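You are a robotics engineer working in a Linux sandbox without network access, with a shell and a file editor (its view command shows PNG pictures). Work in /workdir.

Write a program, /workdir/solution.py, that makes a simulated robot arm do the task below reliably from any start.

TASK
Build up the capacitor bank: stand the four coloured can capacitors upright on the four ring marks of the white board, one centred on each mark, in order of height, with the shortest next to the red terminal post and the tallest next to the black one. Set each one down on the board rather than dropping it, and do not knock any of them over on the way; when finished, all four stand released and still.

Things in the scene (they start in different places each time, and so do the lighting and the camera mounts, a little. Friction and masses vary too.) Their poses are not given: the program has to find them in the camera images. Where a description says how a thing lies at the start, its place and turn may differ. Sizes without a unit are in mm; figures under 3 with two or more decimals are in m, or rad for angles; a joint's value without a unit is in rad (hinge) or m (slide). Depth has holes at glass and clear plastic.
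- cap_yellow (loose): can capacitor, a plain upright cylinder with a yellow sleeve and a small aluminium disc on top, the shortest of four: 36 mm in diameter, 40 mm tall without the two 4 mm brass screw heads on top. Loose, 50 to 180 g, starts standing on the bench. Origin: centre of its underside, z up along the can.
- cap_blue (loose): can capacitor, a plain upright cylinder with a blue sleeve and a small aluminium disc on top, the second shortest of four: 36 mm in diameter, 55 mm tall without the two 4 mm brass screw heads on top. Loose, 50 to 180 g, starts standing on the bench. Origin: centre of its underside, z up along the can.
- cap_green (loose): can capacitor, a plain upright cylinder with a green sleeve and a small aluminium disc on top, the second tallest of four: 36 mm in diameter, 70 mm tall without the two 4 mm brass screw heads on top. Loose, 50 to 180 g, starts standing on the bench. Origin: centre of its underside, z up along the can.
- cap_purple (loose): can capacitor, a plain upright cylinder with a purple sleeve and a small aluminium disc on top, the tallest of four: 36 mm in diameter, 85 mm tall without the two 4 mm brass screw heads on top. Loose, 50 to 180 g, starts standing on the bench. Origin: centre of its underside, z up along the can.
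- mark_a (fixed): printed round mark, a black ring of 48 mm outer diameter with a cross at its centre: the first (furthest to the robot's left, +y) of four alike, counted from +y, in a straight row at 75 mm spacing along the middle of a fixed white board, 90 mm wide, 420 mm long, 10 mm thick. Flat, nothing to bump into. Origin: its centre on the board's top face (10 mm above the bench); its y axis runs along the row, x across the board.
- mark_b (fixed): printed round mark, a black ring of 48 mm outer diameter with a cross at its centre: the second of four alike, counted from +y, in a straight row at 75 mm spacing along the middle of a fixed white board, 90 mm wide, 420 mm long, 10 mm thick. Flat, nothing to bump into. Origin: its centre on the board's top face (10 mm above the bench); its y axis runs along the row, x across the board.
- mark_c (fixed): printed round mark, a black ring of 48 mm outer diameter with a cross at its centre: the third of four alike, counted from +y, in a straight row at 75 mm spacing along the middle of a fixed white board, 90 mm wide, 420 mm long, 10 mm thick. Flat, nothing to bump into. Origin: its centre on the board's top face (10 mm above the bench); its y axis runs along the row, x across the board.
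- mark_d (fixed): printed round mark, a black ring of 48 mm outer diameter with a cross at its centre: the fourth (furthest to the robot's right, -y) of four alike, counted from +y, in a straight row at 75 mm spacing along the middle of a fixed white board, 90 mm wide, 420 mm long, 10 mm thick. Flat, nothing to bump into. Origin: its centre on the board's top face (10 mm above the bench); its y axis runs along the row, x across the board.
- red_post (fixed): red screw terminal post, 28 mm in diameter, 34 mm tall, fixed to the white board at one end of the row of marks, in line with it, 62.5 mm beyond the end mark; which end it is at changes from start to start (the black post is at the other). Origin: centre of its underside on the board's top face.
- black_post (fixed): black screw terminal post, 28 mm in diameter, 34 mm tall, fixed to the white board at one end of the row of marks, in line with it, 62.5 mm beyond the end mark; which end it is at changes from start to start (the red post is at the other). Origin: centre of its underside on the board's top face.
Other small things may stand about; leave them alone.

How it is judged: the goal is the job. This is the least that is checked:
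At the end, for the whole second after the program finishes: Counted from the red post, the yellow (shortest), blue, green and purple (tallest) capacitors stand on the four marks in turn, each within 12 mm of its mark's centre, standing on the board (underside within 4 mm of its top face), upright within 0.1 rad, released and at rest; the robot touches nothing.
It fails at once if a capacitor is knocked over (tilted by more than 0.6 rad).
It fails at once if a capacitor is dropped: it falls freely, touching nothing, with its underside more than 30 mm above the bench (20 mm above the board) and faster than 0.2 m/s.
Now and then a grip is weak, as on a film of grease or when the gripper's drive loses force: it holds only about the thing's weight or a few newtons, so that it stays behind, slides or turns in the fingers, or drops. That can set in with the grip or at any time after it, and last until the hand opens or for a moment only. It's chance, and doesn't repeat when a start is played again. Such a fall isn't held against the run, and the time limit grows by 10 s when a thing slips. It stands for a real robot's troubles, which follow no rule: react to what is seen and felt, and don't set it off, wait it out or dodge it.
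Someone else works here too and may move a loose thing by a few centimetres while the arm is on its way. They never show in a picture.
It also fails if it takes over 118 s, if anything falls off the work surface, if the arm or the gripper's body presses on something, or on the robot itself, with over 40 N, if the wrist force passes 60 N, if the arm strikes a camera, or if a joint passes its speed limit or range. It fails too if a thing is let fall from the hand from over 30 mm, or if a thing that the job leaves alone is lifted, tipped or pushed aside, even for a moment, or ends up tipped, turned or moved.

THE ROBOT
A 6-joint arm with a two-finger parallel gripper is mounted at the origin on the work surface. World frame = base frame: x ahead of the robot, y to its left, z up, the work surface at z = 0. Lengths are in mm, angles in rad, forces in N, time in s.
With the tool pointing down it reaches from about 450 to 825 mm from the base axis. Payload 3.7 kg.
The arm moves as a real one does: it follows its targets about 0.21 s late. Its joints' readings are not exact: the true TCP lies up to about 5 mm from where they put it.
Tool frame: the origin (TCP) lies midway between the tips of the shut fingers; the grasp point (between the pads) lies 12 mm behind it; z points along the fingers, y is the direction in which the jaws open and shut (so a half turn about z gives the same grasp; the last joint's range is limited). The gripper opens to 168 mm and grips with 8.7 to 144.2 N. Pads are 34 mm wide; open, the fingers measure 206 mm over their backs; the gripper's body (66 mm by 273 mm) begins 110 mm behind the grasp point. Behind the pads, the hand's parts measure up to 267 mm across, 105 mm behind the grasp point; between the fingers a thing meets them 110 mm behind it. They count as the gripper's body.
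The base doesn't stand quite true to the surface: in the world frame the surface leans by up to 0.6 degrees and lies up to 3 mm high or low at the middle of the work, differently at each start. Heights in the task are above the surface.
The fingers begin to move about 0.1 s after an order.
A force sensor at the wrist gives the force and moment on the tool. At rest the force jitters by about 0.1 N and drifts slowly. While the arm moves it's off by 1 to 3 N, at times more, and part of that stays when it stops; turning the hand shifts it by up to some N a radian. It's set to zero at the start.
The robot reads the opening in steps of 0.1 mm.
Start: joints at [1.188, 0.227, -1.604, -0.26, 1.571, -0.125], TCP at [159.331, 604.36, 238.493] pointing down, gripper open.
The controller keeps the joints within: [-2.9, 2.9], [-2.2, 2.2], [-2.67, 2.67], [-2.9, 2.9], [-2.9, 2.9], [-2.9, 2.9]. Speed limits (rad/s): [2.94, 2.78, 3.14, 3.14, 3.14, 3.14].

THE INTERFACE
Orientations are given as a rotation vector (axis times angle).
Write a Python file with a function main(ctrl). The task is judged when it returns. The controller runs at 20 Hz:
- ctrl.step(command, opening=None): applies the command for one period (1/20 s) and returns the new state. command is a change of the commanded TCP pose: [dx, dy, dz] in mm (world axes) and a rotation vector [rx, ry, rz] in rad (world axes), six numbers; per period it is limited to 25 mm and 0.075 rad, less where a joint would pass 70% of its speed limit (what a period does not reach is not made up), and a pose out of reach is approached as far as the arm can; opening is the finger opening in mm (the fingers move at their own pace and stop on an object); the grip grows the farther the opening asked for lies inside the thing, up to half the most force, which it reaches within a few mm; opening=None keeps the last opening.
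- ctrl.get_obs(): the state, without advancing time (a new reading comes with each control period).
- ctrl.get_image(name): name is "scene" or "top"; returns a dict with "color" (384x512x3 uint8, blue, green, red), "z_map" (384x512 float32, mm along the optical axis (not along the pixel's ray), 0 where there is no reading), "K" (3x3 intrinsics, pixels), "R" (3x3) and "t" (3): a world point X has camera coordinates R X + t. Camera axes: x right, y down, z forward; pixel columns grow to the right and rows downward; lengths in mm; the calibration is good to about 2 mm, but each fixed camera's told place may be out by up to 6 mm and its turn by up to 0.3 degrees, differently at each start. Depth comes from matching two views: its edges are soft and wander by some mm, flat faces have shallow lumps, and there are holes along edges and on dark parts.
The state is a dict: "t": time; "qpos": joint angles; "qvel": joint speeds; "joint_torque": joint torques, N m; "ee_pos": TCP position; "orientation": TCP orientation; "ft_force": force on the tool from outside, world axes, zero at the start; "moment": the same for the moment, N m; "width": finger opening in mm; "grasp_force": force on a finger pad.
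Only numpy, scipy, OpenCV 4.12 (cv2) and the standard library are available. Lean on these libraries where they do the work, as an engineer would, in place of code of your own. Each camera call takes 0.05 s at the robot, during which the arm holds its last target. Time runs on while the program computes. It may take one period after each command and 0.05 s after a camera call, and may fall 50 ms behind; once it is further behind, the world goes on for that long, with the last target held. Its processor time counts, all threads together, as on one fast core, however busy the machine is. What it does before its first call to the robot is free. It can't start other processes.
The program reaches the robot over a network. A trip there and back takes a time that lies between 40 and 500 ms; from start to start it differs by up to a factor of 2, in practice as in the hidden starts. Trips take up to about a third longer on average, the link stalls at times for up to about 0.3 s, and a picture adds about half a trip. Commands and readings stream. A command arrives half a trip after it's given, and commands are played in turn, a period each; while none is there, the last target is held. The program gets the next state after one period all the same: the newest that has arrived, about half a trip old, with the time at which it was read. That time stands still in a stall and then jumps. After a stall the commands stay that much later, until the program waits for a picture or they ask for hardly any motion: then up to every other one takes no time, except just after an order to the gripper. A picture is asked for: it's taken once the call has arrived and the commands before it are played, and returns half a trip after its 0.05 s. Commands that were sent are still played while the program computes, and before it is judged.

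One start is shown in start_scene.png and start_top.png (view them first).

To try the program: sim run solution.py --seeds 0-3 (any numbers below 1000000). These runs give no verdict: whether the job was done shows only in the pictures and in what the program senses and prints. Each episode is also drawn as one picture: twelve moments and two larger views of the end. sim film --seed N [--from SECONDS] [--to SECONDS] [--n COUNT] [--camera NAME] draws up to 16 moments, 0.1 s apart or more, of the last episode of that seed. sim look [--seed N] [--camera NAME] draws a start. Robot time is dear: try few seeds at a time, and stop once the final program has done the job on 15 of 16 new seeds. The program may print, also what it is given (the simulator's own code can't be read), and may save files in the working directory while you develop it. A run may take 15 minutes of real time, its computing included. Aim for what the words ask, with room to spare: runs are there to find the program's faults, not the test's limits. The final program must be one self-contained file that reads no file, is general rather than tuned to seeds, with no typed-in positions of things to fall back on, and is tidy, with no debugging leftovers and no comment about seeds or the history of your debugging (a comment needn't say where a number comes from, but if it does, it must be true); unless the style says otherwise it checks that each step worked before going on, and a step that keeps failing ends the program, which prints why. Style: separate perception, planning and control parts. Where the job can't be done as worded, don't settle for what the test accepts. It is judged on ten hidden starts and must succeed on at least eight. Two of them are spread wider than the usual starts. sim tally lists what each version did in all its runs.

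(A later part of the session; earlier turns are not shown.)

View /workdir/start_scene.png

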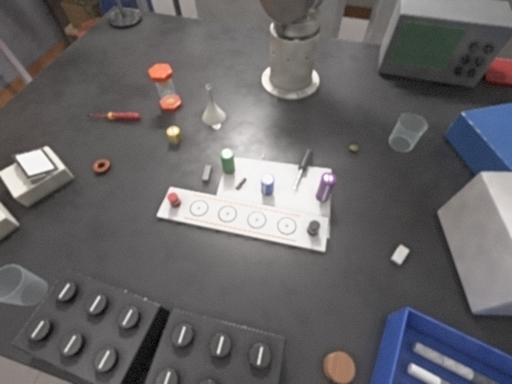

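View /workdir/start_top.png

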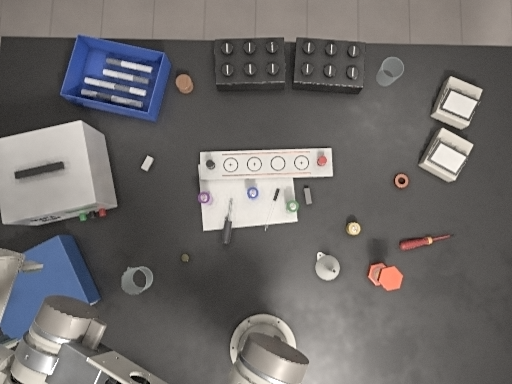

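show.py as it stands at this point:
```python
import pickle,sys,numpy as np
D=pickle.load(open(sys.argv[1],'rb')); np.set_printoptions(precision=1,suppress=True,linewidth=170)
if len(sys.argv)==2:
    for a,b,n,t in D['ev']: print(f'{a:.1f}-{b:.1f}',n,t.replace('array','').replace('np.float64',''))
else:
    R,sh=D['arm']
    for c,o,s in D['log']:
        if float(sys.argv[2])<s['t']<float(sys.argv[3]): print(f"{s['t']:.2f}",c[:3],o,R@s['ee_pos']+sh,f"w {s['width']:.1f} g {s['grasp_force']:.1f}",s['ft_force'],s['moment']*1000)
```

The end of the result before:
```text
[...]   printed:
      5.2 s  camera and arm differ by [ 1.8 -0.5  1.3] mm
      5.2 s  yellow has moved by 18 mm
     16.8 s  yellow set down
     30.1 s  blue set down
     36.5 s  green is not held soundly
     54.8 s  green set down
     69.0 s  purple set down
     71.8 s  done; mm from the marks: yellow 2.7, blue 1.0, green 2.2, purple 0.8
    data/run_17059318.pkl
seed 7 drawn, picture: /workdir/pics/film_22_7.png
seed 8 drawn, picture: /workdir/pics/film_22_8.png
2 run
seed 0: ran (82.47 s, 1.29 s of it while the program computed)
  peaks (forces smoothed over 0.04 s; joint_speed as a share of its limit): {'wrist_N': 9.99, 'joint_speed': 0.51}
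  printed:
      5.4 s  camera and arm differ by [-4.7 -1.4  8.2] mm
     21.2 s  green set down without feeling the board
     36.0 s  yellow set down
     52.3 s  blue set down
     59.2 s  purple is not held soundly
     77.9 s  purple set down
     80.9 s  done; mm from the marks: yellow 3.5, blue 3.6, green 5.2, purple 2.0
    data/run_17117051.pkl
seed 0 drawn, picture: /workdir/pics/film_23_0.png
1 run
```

```bash
cd /workdir; for r in 17002807 17060955 17059318 17117051; do echo == $r; python3 show.py data/run_$r.pkl | grep -e measure -e creep | cut -c1-150; done; python3 show.py data/run_17060955.pkl 35.5 38; python3 show.py data/run_17117051.pkl 17 20.5
```

```text
== 17002807
10.3-10.3 measure_hold purple exp side 0.8 drop -9.0 tilt 0.00 -> side 1.4 drop -4.1 tilt -0.03 tip [479.8 -34.7  38.7] F 7 w 35.8
10.3-12.8 creep_down False at -4.3 from expected
19.7-19.7 measure_hold purple exp side -0.2 drop -9.0 tilt 0.00 -> side -1.2 drop -9.9 tilt -0.06 tip [478.  -34.3  58.2] F 72 w 35.0
21.5-21.5 measure_hold purple exp side -0.2 drop -9.0 tilt 0.00 -> side -1.8 drop -8.5 tilt 0.02 tip [589.6 113.4  59.4] F 72 w 35.0
23.2-23.2 measure_hold purple exp side -0.2 drop -9.0 tilt 0.00 -> side -2.5 drop -7.3 tilt -0.00 tip [654.3 233.2  59.5] F 72 w 35.0
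23.9-25.3 creep_down True at 1.3 from expected
33.9-33.9 measure_hold green exp side -0.3 drop -16.5 tilt 0.00 -> side -0.3 drop -17.6 tilt 0.03 tip [349.9 277.2  43. ] F 72 w 35.0
36.2-36.2 measure_hold green exp side -0.3 drop -16.5 tilt 0.00 -> side 1.0 drop -18.1 tilt -0.05 tip [585.8 185.6  44.3] F 72 w 35.0
37.9-37.9 measure_hold green exp side -0.3 drop -16.5 tilt 0.00 -> side -1.4 drop -16.8 tilt 0.04 tip [657.6 159.3  44.4] F 72 w 35.0
38.7-40.4 creep_down True at -0.1 from expected
48.8-48.8 measure_hold blue exp side -0.4 drop -15.0 tilt 0.00 -> side -1.6 drop -15.6 tilt 0.01 tip [ 459.  -177.7   37.2] F 72 w 35.0
51.1-51.1 measure_hold blue exp side -0.4 drop -15.0 tilt 0.00 -> side -0.5 drop -15.4 tilt 0.04 tip [594.   -4.   38.3] F 72 w 35.0
52.6-52.6 measure_hold blue exp side -0.4 drop -15.0 tilt 0.00 -> side -1.8 drop -14.1 tilt 0.05 tip [661.5  83.2  38.4] F 72 w 35.0
53.3-54.8 creep_down True at 1.0 from expected
63.9-63.9 measure_hold yellow exp side -1.6 drop -7.4 tilt 0.00 -> side -0.6 drop -9.3 tilt -0.04 tip [ 335.4 -345.5   37.2] F 72 w 35.0
67.4-67.4 measure_hold yellow exp side -1.6 drop -7.4 tilt 0.00 -> side 0.9 drop -7.6 tilt -0.01 tip [595.4 -30.7  38.3] F 72 w 35.0
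68.8-68.8 measure_hold yellow exp side -1.6 drop -7.4 tilt 0.00 -> side 0.4 drop -7.1 tilt 0.01 tip [664.6   8.   38.7] F 72 w 35.0
69.6-71.3 creep_down True at 0.8 from expected
== 17060955
10.4-10.4 measure_hold yellow exp side -0.8 drop -7.3 tilt 0.00 -> side -0.8 drop -9.0 tilt -0.06 tip [465.7   6.8  37.3] F 72 w 35.0
11.9-11.9 measure_hold yellow exp side -0.8 drop -7.3 tilt 0.00 -> side -2.3 drop -7.3 tilt -0.09 tip [564.1  52.   38.6] F 72 w 35.0
13.4-13.4 measure_hold yellow exp side -0.8 drop -7.3 tilt 0.00 -> side -1.6 drop -5.3 tilt 0.05 tip [631.1  83.4  38.7] F 72 w 35.0
14.0-15.4 creep_down True at 1.5 from expected
23.6-23.6 measure_hold purple exp side -0.3 drop -9.0 tilt 0.00 -> side -1.5 drop -9.8 tilt -0.02 tip [478.8 273.7  61.1] F 72 w 35.0
25.2-25.2 measure_hold purple exp side -0.3 drop -9.0 tilt 0.00 -> side -1.2 drop -9.1 tilt -0.03 tip [553.3 190.7  62. ] F 72 w 35.0
28.4-28.4 measure_hold purple exp side -0.3 drop -9.0 tilt 0.00 -> side -2.1 drop -7.0 tilt -0.01 tip [ 648.1 -140.1   62.1] F 72 w 35.0
29.2-30.5 creep_down True at 1.8 from expected
37.7-37.7 measure_hold green exp side 1.0 drop -16.5 tilt 0.00 -> side 0.5 drop -15.3 tilt -0.01 tip [ 554.5 -263.5   20.7] F 8 w 35.8
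37.7-39.8 creep_down False at -4.3 from expected
46.9-46.9 measure_hold green exp side 0.8 drop -16.5 tilt 0.00 -> side 0.3 drop -12.7 tilt -0.02 tip [ 555.  -263.9   43.4] F 72 w 35.0
48.0-48.5 creep_down True at 5.4 from expected
55.2-55.2 measure_hold green exp side -0.0 drop -16.5 tilt 0.00 -> side 0.3 drop -18.0 tilt -0.06 tip [ 554.8 -263.6   43.3] F 72 w 35.0
57.2-57.2 measure_hold green exp side -0.0 drop -16.5 tilt 0.00 -> side 1.5 drop -18.0 tilt -0.02 tip [574.6 -89.9  44.1] F 72 w 35.0
58.5-58.5 measure_hold green exp side -0.0 drop -16.5 tilt 0.00 -> side -0.2 drop -16.9 tilt 0.00 tip [642.5 -65.6  44.6] F 72 w 35.0
59.2-61.1 creep_down True at 0.2 from expected
69.2-69.2 measure_hold blue exp side -1.4 drop -14.9 tilt 0.00 -> side -0.4 drop -14.7 tilt -0.02 tip [ 396.9 -129.2   37.1] F 72 w 35.0
71.1-71.1 measure_hold blue exp side -1.4 drop -14.9 tilt 0.00 -> side 0.7 drop -14.3 tilt -0.01 tip [570.2 -30.1  38.6] F 72 w 35.0
72.5-72.5 measure_hold blue exp side -1.4 drop -14.9 tilt 0.00 -> side -1.2 drop -13.2 tilt -0.02 tip [636.    8.2  38.6] F 72 w 35.0
73.2-74.5 creep_down True at 1.9 from expected
== 17059318
11.3-11.3 measure_hold yellow exp side 0.2 drop -7.5 tilt 0.00 -> side -1.8 drop -8.3 tilt 0.03 tip [564.7 136.2  37.5] F 72 w 35.0
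13.0-13.0 measure_hold yellow exp side 0.2 drop -7.5 tilt 0.00 -> side -0.6 drop -7.7 tilt 0.01 tip [657.3 110.3  38.5] F 72 w 35.0
13.7-15.5 creep_down True at 0.2 from expected
23.5-23.5 measure_hold blue exp side -1.1 drop -15.0 tilt 0.00 -> side 0.1 drop -15.8 tilt 0.04 tip [ 490.6 -127.9   37.3] F 72 w 35.0
25.1-25.1 measure_hold blue exp side -1.1 drop -15.0 tilt 0.00 -> side -0.1 drop -14.6 tilt -0.03 tip [594.5 -29.8  38.5] F 72 w 35.0
26.6-26.6 measure_hold blue exp side -1.1 drop -15.0 tilt 0.00 -> side 0.8 drop -14.6 tilt -0.02 tip [661.2  33.9  38.5] F 72 w 35.0
27.2-28.7 creep_down True at 1.2 from expected
36.5-36.5 measure_hold green exp side -0.5 drop -16.5 tilt 0.00 -> side -0.4 drop -6.2 tilt -0.02 tip [379.2 247.1  28.1] F 12 w 35.8
36.5-37.8 creep_down False at -4.3 from expected
45.0-45.0 measure_hold green exp side 0.3 drop -16.5 tilt 0.00 -> side -1.8 drop -17.3 tilt 0.03 tip [378.3 247.5  60.7] F 72 w 35.0
47.8-47.8 measure_hold green exp side 0.3 drop -16.5 tilt 0.00 -> side -1.6 drop -18.2 tilt -0.02 tip [592.   35.6  62.1] F 72 w 35.0
49.6-49.6 measure_hold green exp side 0.3 drop -16.5 tilt 0.00 -> side -1.2 drop -17.8 tilt -0.01 tip [667.2 -39.3  62.1] F 72 w 35.0
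51.2-53.2 creep_down True at -0.5 from expected
61.6-61.6 measure_hold purple exp side 0.1 drop -8.9 tilt 0.00 -> side 0.6 drop -9.8 tilt -0.02 tip [ 380.  -247.2   58.3] F 72 w 35.0
64.1-64.1 measure_hold purple exp side 0.1 drop -8.9 tilt 0.00 -> side -0.6 drop -8.7 tilt 0.04 tip [ 603.8 -169.2   59.3] F 72 w 35.0
65.5-65.5 measure_hold purple exp side 0.1 drop -8.9 tilt 0.00 -> side -0.2 drop -8.8 tilt 0.01 tip [ 671.8 -115.2   59.5] F 72 w 35.0
66.2-67.6 creep_down True at 1.2 from expected
== 17117051
11.4-11.4 measure_hold green exp side 0.4 drop -16.1 tilt 0.00 -> side 1.0 drop -16.2 tilt 0.04 tip [525.8 -62.6  44. ] F 18 w 35.6
13.3-13.3 measure_hold green exp side 0.4 drop -16.1 tilt 0.00 -> side 0.3 drop -16.0 tilt 0.03 tip [ 588.1 -121.3   44.9] F 18 w 35.6
15.1-15.1 measure_hold green exp side 0.4 drop -16.1 tilt 0.00 -> side -0.1 drop -15.2 tilt 0.05 tip [ 648.2 -178.3   44.9] F 18 w 35.6
15.8-19.7 creep_down False at -4.1 from expected
28.4-28.4 measure_hold yellow exp side -0.7 drop 0.9 tilt 0.00 -> side 0.7 drop 0.5 tilt 0.03 tip [456.1  68.6  46. ] F 72 w 35.0
30.8-30.8 measure_hold yellow exp side -0.7 drop 0.9 tilt 0.00 -> side -1.4 drop 2.7 tilt 0.06 tip [608.8  -1.2  46.9] F 72 w 35.0
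32.7-32.7 measure_hold yellow exp side -0.7 drop 0.9 tilt 0.00 -> side -1.7 drop 2.9 tilt -0.01 tip [675.4 -31.7  46.9] F 72 w 35.0
33.4-34.7 creep_down True at 2.6 from expected
43.1-43.1 measure_hold blue exp side 0.3 drop -14.6 tilt 0.00 -> side 0.6 drop -14.7 tilt 0.05 tip [572.1 370.4  38.1] F 72 w 35.0
46.6-46.6 measure_hold blue exp side 0.3 drop -14.6 tilt 0.00 -> side 1.0 drop -13.9 tilt -0.01 tip [611.8   9.   38.8] F 72 w 35.0
48.8-48.8 measure_hold blue exp side 0.3 drop -14.6 tilt 0.00 -> side -0.2 drop -12.9 tilt -0.05 tip [ 662.2 -104.6   38.8] F 72 w 35.0
49.5-50.7 creep_down True at 2.4 from expected
59.2-59.2 measure_hold purple exp side 0.9 drop -8.6 tilt 0.00 -> side 0.6 drop -5.5 tilt -0.02 tip [ 330.9 -288.7   39.2] F 3 w 35.9
59.2-63.0 creep_down False at -4.1 from expected
70.1-70.1 measure_hold purple exp side 1.0 drop -8.6 tilt 0.00 -> side -0.0 drop -9.5 tilt -0.05 tip [ 329.2 -285.9   59. ] F 72 w 35.0
72.6-72.6 measure_hold purple exp side 1.0 drop -8.6 tilt 0.00 -> side -1.3 drop -6.9 tilt 0.06 tip [ 559.2 -260.1   59.9] F 72 w 35.0
74.3-74.3 measure_hold purple exp side 1.0 drop -8.6 tilt 0.00 -> side -0.2 drop -5.8 tilt 0.02 tip [ 634.5 -251.4   59.9] F 72 w 35.0
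75.2-76.4 creep_down True at 2.6 from expected
35.53 [ 0.   0.  -3.2] 66.0 [ 554.5 -263.6   47.2] w 66.0 g 0.0 [-0.1 -0.2 -0.3] [-57.5 -24.5  -5.6]
35.59 [ 0.   0.  -2.8] 66.0 [ 554.4 -263.6   42.4] w 66.0 g 0.0 [ 0.3 -0.  -0.5] [-45.5  -7.5   6.7]
35.63 [ 0.   0.  -2.4] 66.0 [ 554.4 -263.6   39.1] w 66.0 g 0.0 [-0.3  0.2 -0.2] [-41.7 -13.4  -8. ]
35.68 [ 0.   0.  -1.9] 66.0 [ 554.4 -263.6   35.3] w 66.0 g 0.0 [-0.7 -0.2 -0.3] [-46.7  -2.7  -2.5]
35.73 [ 0.   0.  -1.4] 66.0 [ 554.4 -263.6   31.9] w 66.0 g 0.0 [-0.6  0.  -0.7] [-52.1 -20.9   4.8]
35.79 [ 0.   0.  -0.8] 66.0 [ 554.3 -263.6   28.3] w 66.0 g 0.0 [-0.3  0.3 -0.7] [-52.   -9.8   2.7]
35.84 [ 0.   0.  -0.3] 66.0 [ 554.3 -263.6   25.6] w 66.0 g 0.0 [-0.6  0.1  0.1] [-56.7  -8.9   0.3]
35.89 [0. 0. 0.] 66.0 [ 554.3 -263.6   23.4] w 66.0 g 0.0 [-0.2 -0.4 -0.2] [-48.8 -12.4  12.6]
35.93 [0. 0. 0.] 66.0 [ 554.3 -263.6   21.9] w 66.0 g 0.0 [-0.2 -0.1 -0.2] [-50.  -16.6  -7.4]
35.98 [0. 0. 0.] 66.0 [ 554.4 -263.6   20.6] w 66.0 g 0.0 [-0.3 -0.1 -0.7] [-45.1 -10.3   9.8]
36.04 [0. 0. 0.] 66.0 [ 554.4 -263.6   19.7] w 66.0 g 0.0 [-0.3 -0.2 -0.8] [-41.9  -9.   -3.6]
36.08 [0. 0. 0.] 66.0 [ 554.5 -263.7   19.4] w 66.0 g 0.0 [-0.2 -0.1 -0.4] [-55.  -12.4  -7. ]
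36.13 [0. 0. 0.] 66.0 [ 554.7 -263.8   19.3] w 66.0 g 0.0 [-0.1 -0.3  0.1] [-48.  -15.3   5.4]
36.19 [0. 0. 0.] 66.0 [ 554.8 -263.8   19.3] w 66.0 g 0.0 [-0.  -0.3  0.1] [-55.5 -20.3  -1.4]
36.23 [0. 0. 0.] 66.0 [ 554.9 -263.9   19.3] w 66.0 g 0.0 [-0.  -0.4  0.2] [-54.   -9.3   5.6]
36.28 [0. 0. 0.] 66.0 [ 554.9 -263.9   19.3] w 66.0 g 0.0 [ 0.1 -0.3  0.2] [-53.7 -16.1  -2.8]
36.34 [0. 0. 0.] 66.0 [ 554.9 -263.9   19.2] w 66.0 g 0.0 [ 0.1 -0.2  0.1] [-47.5 -15.5   3.4]
36.39 [0. 0. 0.] 66.0 [ 554.8 -263.8   19. ] w 66.0 g 0.0 [ 0.1 -0.1 -0.1] [-45.7 -23.    1.8]
36.58 [0. 0. 0.] 66.0 [ 554.7 -263.7   18.7] w 66.0 g 0.0 [-0.2 -0.3 -0. ] [-43.8  -9.3  -2.9]
36.62 [0. 0. 0.] 30.0 [ 554.6 -263.7   18.6] w 66.0 g 0.0 [-0.1 -0.4 -0.1] [-52.7  -7.   -3.8]
36.67 [0. 0. 0.] 30.0 [ 554.6 -263.7   18.6] w 66.0 g 0.0 [-0.1 -0.3 -0. ] [-43.2 -15.4   6.5]
36.73 [0. 0. 0.] 30.0 [ 554.6 -263.7   18.6] w 66.0 g 0.0 [-0.  -0.1  0.1] [-43.4 -13.1   8.4]
36.77 [0. 0. 0.] 30.0 [ 554.6 -263.7   18.6] w 63.5 g 0.0 [ 0.  -0.3  0.1] [-54.1 -16.1   3.3]
36.83 [0. 0. 0.] 30.0 [ 554.6 -263.7   18.6] w 56.4 g 0.0 [-0.  -0.2  0. ] [-55.5 -13.6  -6.6]
36.86 [0. 0. 0.] 30.0 [ 554.6 -263.7   18.6] w 51.5 g 0.0 [ 0.1 -0.2  0.1] [-53.5 -19.6  -2.3]
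36.92 [0. 0. 0.] 30.0 [ 554.6 -263.7   18.5] w 42.8 g 0.0 [ 0.  -0.3 -0. ] [-46.7  -4.    0.4]
36.97 [0. 0. 0.] 30.0 [ 554.6 -263.7   18.5] w 35.5 g 29.0 [ 1.2 -1.3  0. ] [-292.  -323.2   -4.9]
37.02 [0. 0. 0.] 30.0 [ 554.6 -263.7   18.5] w 35.0 g 72.1 [-0.2 -0.2  0.1] [-26.2  39.5  -3.3]
37.07 [0. 0. 0.] 30.0 [ 554.6 -263.7   18.5] w 35.0 g 72.1 [-0.3 -0.2  0.3] [-10.6  41.6 -12.1]
37.12 [0. 0. 0.] 30.0 [ 554.6 -263.7   18.5] w 35.0 g 72.1 [-0.3 -0.1  0.4] [-12.   27.6   3.2]
37.17 [-0.  -0.   0.6] 30.0 [ 554.6 -263.7   18.5] w 35.5 g 22.6 [-0.1 -0.3  0.2] [-98.5 -66.9  12.1]
37.22 [-0.  -0.   1.8] 30.0 [ 554.6 -263.7   18.6] w 35.8 g 9.5 [-0.1 -0.2  0.2] [-37.3  19.   -1.3]
37.26 [0. 0. 0.] 30.0 [ 554.6 -263.7   18.6] w 35.8 g 8.6 [-0.  -0.2  0.2] [-40.8  10.7   4.3]
37.32 [0. 0. 0.] 30.0 [ 554.6 -263.7   18.6] w 35.8 g 8.4 [-0.1 -0.2  0.2] [-42.7   0.1  -3.6]
37.37 [0. 0. 0.] 30.0 [ 554.6 -263.6   18.6] w 35.8 g 8.4 [ 0.5 -0.2 -0.5] [-87.8 -63.   -4.3]
37.42 [0. 0. 0.] 30.0 [ 554.3 -263.5   18.8] w 35.8 g 8.4 [-0.  -0.1 -1.1] [-55.3 -15.7   5. ]
37.48 [0. 0. 0.] 30.0 [ 554.3 -263.5   19.4] w 35.8 g 8.4 [-0.2 -0.1 -1.2] [-33.   -5.3  -0.6]
37.52 [0. 0. 0.] 30.0 [ 554.4 -263.5   19.8] w 35.8 g 8.4 [-0.  -0.  -0.9] [-43.5  -9.6   9. ]
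37.70 [0. 0. 0.] 30.0 [ 554.5 -263.5   20.7] w 35.8 g 8.4 [-0.  -0.3 -0.9] [-67.9 -24.    3. ]
37.75 [0. 0. 0.] 30.0 [ 554.4 -263.5   20.7] w 35.8 g 8.4 [ 0.3 -0.2 -0.6] [-79.4 -45.3  -6.4]
37.80 [0. 0. 0.] 30.0 [ 554.4 -263.5   20.7] w 35.8 g 8.4 [ 0.2 -0.2 -0.5] [-86.1 -59.4   2.8]
37.84 [0. 0. 0.] 30.0 [ 554.4 -263.5   20.7] w 35.8 g 8.4 [ 0.2 -0.4 -0.7] [-90.7 -53.5  -1.7]
37.89 [ 0.   0.  -0.2] 30.0 [ 554.4 -263.5   20.7] w 35.8 g 8.4 [ 0.1 -0.4 -0.7] [-84.1 -40.2  12. ]
37.95 [ 0.   0.  -0.2] 30.0 [ 554.4 -263.5   20.7] w 35.8 g 8.4 [ 0.2 -0.2 -1. ] [-73.3 -46.9  -5. ]
17.01 [-0.   0.  -0.2] 30.0 [ 648.2 -178.4   31.5] w 35.6 g 18.0 [ 0.6 -0.4 -0.9] [-62.1 -42.7  -0.7]
17.05 [-0.   0.  -0.2] 30.0 [ 648.2 -178.4   31.3] w 35.6 g 18.0 [ 0.6 -0.3 -0.8] [-56.4 -39.2  -5.4]
17.10 [-0.   0.  -0.2] 30.0 [ 648.2 -178.4   31. ] w 35.6 g 18.0 [ 0.6 -0.  -0.7] [-56.4 -42.7  -5.4]
17.15 [-0.   0.  -0.2] 30.0 [ 648.2 -178.4   30.9] w 35.6 g 18.0 [0.  0.2 1.3] [ 7.8 21.8 -5.3]
17.21 [-0.   0.  -0.2] 30.0 [ 648.4 -178.5   30.8] w 35.6 g 18.0 [0.2 0.  1.6] [-1.1 39.6 -3.8]
17.26 [-0.   0.  -0.2] 30.0 [ 648.4 -178.5   30.6] w 35.6 g 18.0 [0.1 0.  1.8] [ 3.7 38.6 -0.8]
17.30 [-0.   0.  -0.2] 30.0 [ 648.5 -178.5   30.5] w 35.6 g 18.0 [-0.1  0.1  1.7] [ 7.2 45.5 -5.6]
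17.35 [-0.   0.  -0.2] 30.0 [ 648.5 -178.5   30.3] w 35.6 g 18.0 [ 0.2 -0.   1.6] [-2.3 12.2 -5.8]
17.40 [-0.   0.  -0.2] 30.0 [ 648.4 -178.5   30. ] w 35.6 g 18.0 [ 0.4 -0.3  1.6] [ -94.5 -117.3   -6.1]
17.44 [-0.   0.  -0.2] 30.0 [ 648.4 -178.5   29.8] w 35.6 g 18.0 [ 0.7 -0.6  1.4] [-145.2 -173.1   -3.9]
17.51 [-0.   0.  -0.2] 30.0 [ 648.4 -178.5   29.5] w 35.6 g 18.0 [ 0.8 -0.6  1.4] [-161.2 -185.5  -10.5]
17.55 [-0.   0.  -0.2] 30.0 [ 648.3 -178.5   29.2] w 35.6 g 18.0 [ 0.8 -0.4  1.3] [-159.9 -171.2    6. ]
17.61 [-0.   0.  -0.2] 30.0 [ 648.3 -178.5   28.9] w 35.6 g 18.0 [ 0.7 -0.3  1.4] [-158.7 -159.5   -8.9]
17.65 [-0.   0.  -0.2] 30.0 [ 648.3 -178.4   28.7] w 35.6 g 18.0 [ 0.7 -0.5  1.3] [-159.7 -163.    -3.9]
17.71 [-0.   0.  -0.2] 30.0 [ 648.2 -178.4   28.4] w 35.6 g 18.0 [ 0.4 -0.6  1.4] [-155.  -158.     3.1]
17.75 [-0.   0.  -0.2] 30.0 [ 648.2 -178.4   28.2] w 35.6 g 18.0 [ 0.6 -0.4  1.4] [-148.6 -158.1   -4. ]
17.79 [-0.   0.  -0.2] 30.0 [ 648.2 -178.4   28. ] w 35.6 g 18.0 [ 0.7 -0.5  1.5] [-162.4 -175.5   -3.1]
17.85 [-0.   0.  -0.2] 30.0 [ 648.2 -178.4   27.7] w 35.6 g 18.0 [ 0.8 -0.2  1.4] [-145.7 -166.5   -5.6]
17.90 [-0.   0.  -0.2] 30.0 [ 648.2 -178.4   27.5] w 35.6 g 18.0 [ 0.7 -0.2  1.5] [-141.8 -173.4   -8.1]
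17.95 [-0.   0.  -0.2] 30.0 [ 648.2 -178.4   27.3] w 35.6 g 18.0 [ 0.7 -0.1  1.7] [-152.1 -176.3   -5.6]
18.01 [-0.   0.  -0.2] 30.0 [ 648.2 -178.4   27. ] w 35.6 g 18.0 [ 0.7 -0.4  1.6] [-157.4 -177.    -5.1]
18.04 [-0.   0.  -0.2] 30.0 [ 648.2 -178.4   26.8] w 35.6 g 18.0 [ 0.8 -0.4  1.7] [-154.4 -172.7    6.7]
18.09 [-0.   0.  -0.2] 30.0 [ 648.2 -178.4   26.6] w 35.6 g 18.0 [ 0.7 -0.5  1.8] [-159.1 -174.    -7.4]
18.15 [-0.   0.  -0.2] 30.0 [ 648.2 -178.4   26.3] w 35.6 g 18.0 [ 0.8 -0.4  1.6] [-163.3 -183.9  -10.8]
18.19 [-0.   0.  -0.1] 30.0 [ 648.2 -178.4   26.1] w 35.6 g 18.0 [ 0.7 -0.6  1.6] [-149.6 -169.9   -7.7]
18.26 [-0. -0.  0.] 30.0 [ 648.2 -178.4   25.8] w 35.6 g 18.0 [ 0.8 -0.5  1.6] [-152.1 -181.8   -4.4]
18.31 [-0. -0.  0.] 30.0 [ 648.2 -178.4   25.6] w 35.6 g 18.0 [ 0.9 -0.6  1.8] [-161.7 -184.4   -1.8]
18.35 [-0. -0.  0.] 30.0 [ 648.2 -178.4   25.4] w 35.6 g 18.0 [ 1.  -0.6  1.7] [-165.7 -185.7  -13.4]
18.38 [-0. -0.  0.] 30.0 [ 648.2 -178.4   25.3] w 35.6 g 18.0 [ 0.9 -0.4  1.8] [-154.7 -174.9   -5.3]
18.38 [-0. -0.  0.] 30.0 [ 648.2 -178.4   25.3] w 35.6 g 18.0 [ 0.9 -0.4  1.8] [-154.7 -174.9   -5.3]
18.51 [-0. -0.  0.] 30.0 [ 648.1 -178.4   24.9] w 35.6 g 18.0 [ 0.6 -0.6  1.7] [-190.8 -135.1   -2.1]
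18.56 [-0. -0.  0.] 30.0 [ 648.1 -178.3   24.8] w 35.6 g 18.0 [ 0.5 -0.7  1.8] [-190.8 -110.2   -6.3]
18.60 [-0. -0.  0.] 30.0 [ 648.1 -178.3   24.8] w 35.6 g 18.0 [ 0.3 -0.6  1.8] [-190.5  -61.4  -10.7]
18.66 [-0. -0.  0.] 30.0 [ 648.1 -178.3   24.8] w 35.6 g 18.0 [ 0.5 -0.6  1.5] [-190.5  -44.8   -9.5]
18.71 [-0. -0.  0.] 30.0 [ 648.1 -178.3   24.8] w 35.6 g 18.0 [ 0.3 -0.6  1.7] [-188.9  -28.3   -5.5]
18.75 [-0. -0.  0.] 30.0 [ 648.1 -178.3   24.8] w 35.6 g 18.0 [ 0.3 -0.7  1.5] [-188.9  -17.2   -9.7]
18.79 [-0. -0.  0.] 30.0 [ 648.1 -178.3   24.8] w 35.6 g 18.0 [ 0.3 -0.6  1.5] [-167.6  -16.5   -4.6]
18.86 [-0. -0.  0.] 30.0 [ 648.2 -178.3   24.8] w 35.6 g 18.0 [ 0.3 -0.5  1.5] [-170.2  -11.3   -9.5]
18.90 [-0. -0.  0.] 30.0 [ 648.2 -178.3   24.8] w 35.6 g 18.0 [ 0.3 -0.6  1.3] [-164.1   -0.5  -14.7]
18.95 [-0. -0.  0.] 30.0 [ 648.2 -178.3   24.8] w 35.6 g 18.0 [ 0.3 -0.5  1.3] [-156.2   -0.1  -10.5]
19.01 [-0. -0.  0.] 30.0 [ 648.2 -178.3   24.8] w 35.6 g 18.0 [ 0.2 -0.5  1.1] [-148.5   -2.9   -1.1]
19.05 [-0. -0.  0.] 30.0 [ 648.2 -178.3   24.8] w 35.6 g 18.0 [ 0.3 -0.6  1.2] [-150.9   -0.3    2.1]
19.11 [-0. -0.  0.] 30.0 [ 648.2 -178.3   24.8] w 35.6 g 18.0 [ 0.3 -0.6  1.2] [-151.1   14.7   -6.6]
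19.15 [-0. -0.  0.] 30.0 [ 648.2 -178.3   24.8] w 35.6 g 18.0 [ 0.4 -0.5  1.1] [-136.     6.5  -10.3]
19.21 [-0. -0.  0.] 30.0 [ 648.2 -178.3   24.8] w 35.6 g 18.0 [ 0.2 -0.5  1. ] [-139.2   -1.    -0.2]
19.25 [-0. -0.  0.] 30.0 [ 648.2 -178.3   24.8] w 35.6 g 18.0 [ 0.2 -0.4  1.1] [-142.     6.8  -10.5]
19.31 [-0. -0.  0.] 30.0 [ 648.2 -178.3   24.8] w 35.6 g 18.0 [ 0.2 -0.5  1. ] [-127.1   12.4   -1.5]
19.35 [-0. -0.  0.] 30.0 [ 648.2 -178.3   24.8] w 35.6 g 18.0 [ 0.3 -0.4  0.9] [-128.8    3.5   -6.7]
19.40 [-0. -0.  0.] 30.0 [ 648.2 -178.3   24.8] w 35.6 g 18.0 [ 0.2 -0.6  0.9] [-143.3    8.7   -9.2]
19.46 [-0. -0.  0.] 30.0 [ 648.2 -178.3   24.8] w 35.6 g 18.0 [ 0.2 -0.4  0.9] [-129.2    2.    -5.3]
19.49 [-0. -0.  0.] 30.0 [ 648.2 -178.3   24.8] w 35.6 g 18.0 [ 0.4 -0.6  0.9] [-118.4    0.7   -8.2]
19.55 [-0. -0.  0.] 30.0 [ 648.2 -178.3   24.8] w 35.6 g 18.0 [ 0.2 -0.5  0.7] [-112.2   -3.3   -7. ]
19.61 [-0. -0.  0.] 30.0 [ 648.2 -178.3   24.8] w 35.6 g 18.0 [ 0.3 -0.4  0.8] [-119.9   -2.1   -2.5]
19.65 [-0. -0.  0.] 30.0 [ 648.2 -178.3   24.8] w 35.6 g 18.0 [ 0.3 -0.4  0.8] [-118.5    2.1   -3.7]
19.70 [-0. -0.  0.] 30.0 [ 648.2 -178.3   24.8] w 35.6 g 18.0 [ 0.3 -0.4  0.6] [-117.9    1.5   -8.1]
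19.76 [0. 0. 0.] 46.0 [ 648.2 -178.3   24.8] w 35.6 g 18.0 [ 0.3 -0.4  0.7] [-122.6    4.5  -14.1]
19.81 [0. 0. 0.] 46.0 [ 648.2 -178.3   24.8] w 35.6 g 18.0 [ 0.4 -0.3  0.7] [-115.     3.5  -10.6]
19.86 [0. 0. 0.] 46.0 [ 648.2 -178.3   24.8] w 35.6 g 18.0 [ 0.1 -0.4  1.4] [-110.1   37.2   -2.3]
19.91 [0. 0. 0.] 46.0 [ 648.2 -178.3   24.8] w 38.1 g 0.0 [ 0.4 -0.2 -0. ] [-45.6 -45.9  -3.9]
19.95 [0. 0. 0.] 46.0 [ 648.2 -178.2   24.7] w 42.3 g 0.0 [ 0.4 -0.3  0.1] [-56.2 -30.8 -14.8]
20.00 [0. 0. 0.] 46.0 [ 648.1 -178.2   24.7] w 44.7 g 0.0 [ 0.5 -0.1  0.1] [-53.1 -38.    3.8]
20.05 [0. 0. 0.] 46.0 [ 648.1 -178.2   24.7] w 45.6 g 0.0 [ 0.4 -0.2  0. ] [-54.4 -44.3   0.6]
20.10 [0. 0. 0.] 46.0 [ 648.1 -178.2   24.7] w 45.8 g 0.0 [ 0.5 -0.2  0.2] [-46.3 -50.2  -5.6]
20.16 [0. 0. 0.] 46.0 [ 648.1 -178.2   24.7] w 46.0 g 0.0 [ 0.6 -0.1  0.1] [-52.2 -38.6  -2.9]
20.19 [0. 0. 0.] 46.0 [ 648.1 -178.2   24.7] w 46.0 g 0.0 [ 0.6 -0.2  0.2] [-47.5 -45.9  -5.2]
20.26 [0. 0. 0.] 46.0 [ 648.1 -178.2   24.7] w 46.0 g 0.0 [ 0.6 -0.1  0.2] [-54.4 -41.7   4.9]
20.30 [0. 0. 0.] 46.0 [ 648.1 -178.2   24.7] w 46.0 g 0.0 [ 0.5 -0.2  0.2] [-57.1 -42.1   1.5]
20.35 [ 0.  -0.   0.6] 46.0 [ 648.1 -178.2   24.7] w 46.0 g 0.0 [ 0.5 -0.1  0.1] [-45.8 -37.2  -5.8]
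20.40 [ 0.  -0.   1.9] 46.0 [ 648.1 -178.2   24.7] w 46.0 g 0.0 [ 0.4 -0.2  0.1] [-56.2 -50.1  -8.7]
20.45 [ 0. -0.  3.] 46.0 [ 648.1 -178.2   24.7] w 46.0 g 0.0 [ 0.5 -0.2  0.2] [-52.8 -38.8  -5. ]
```

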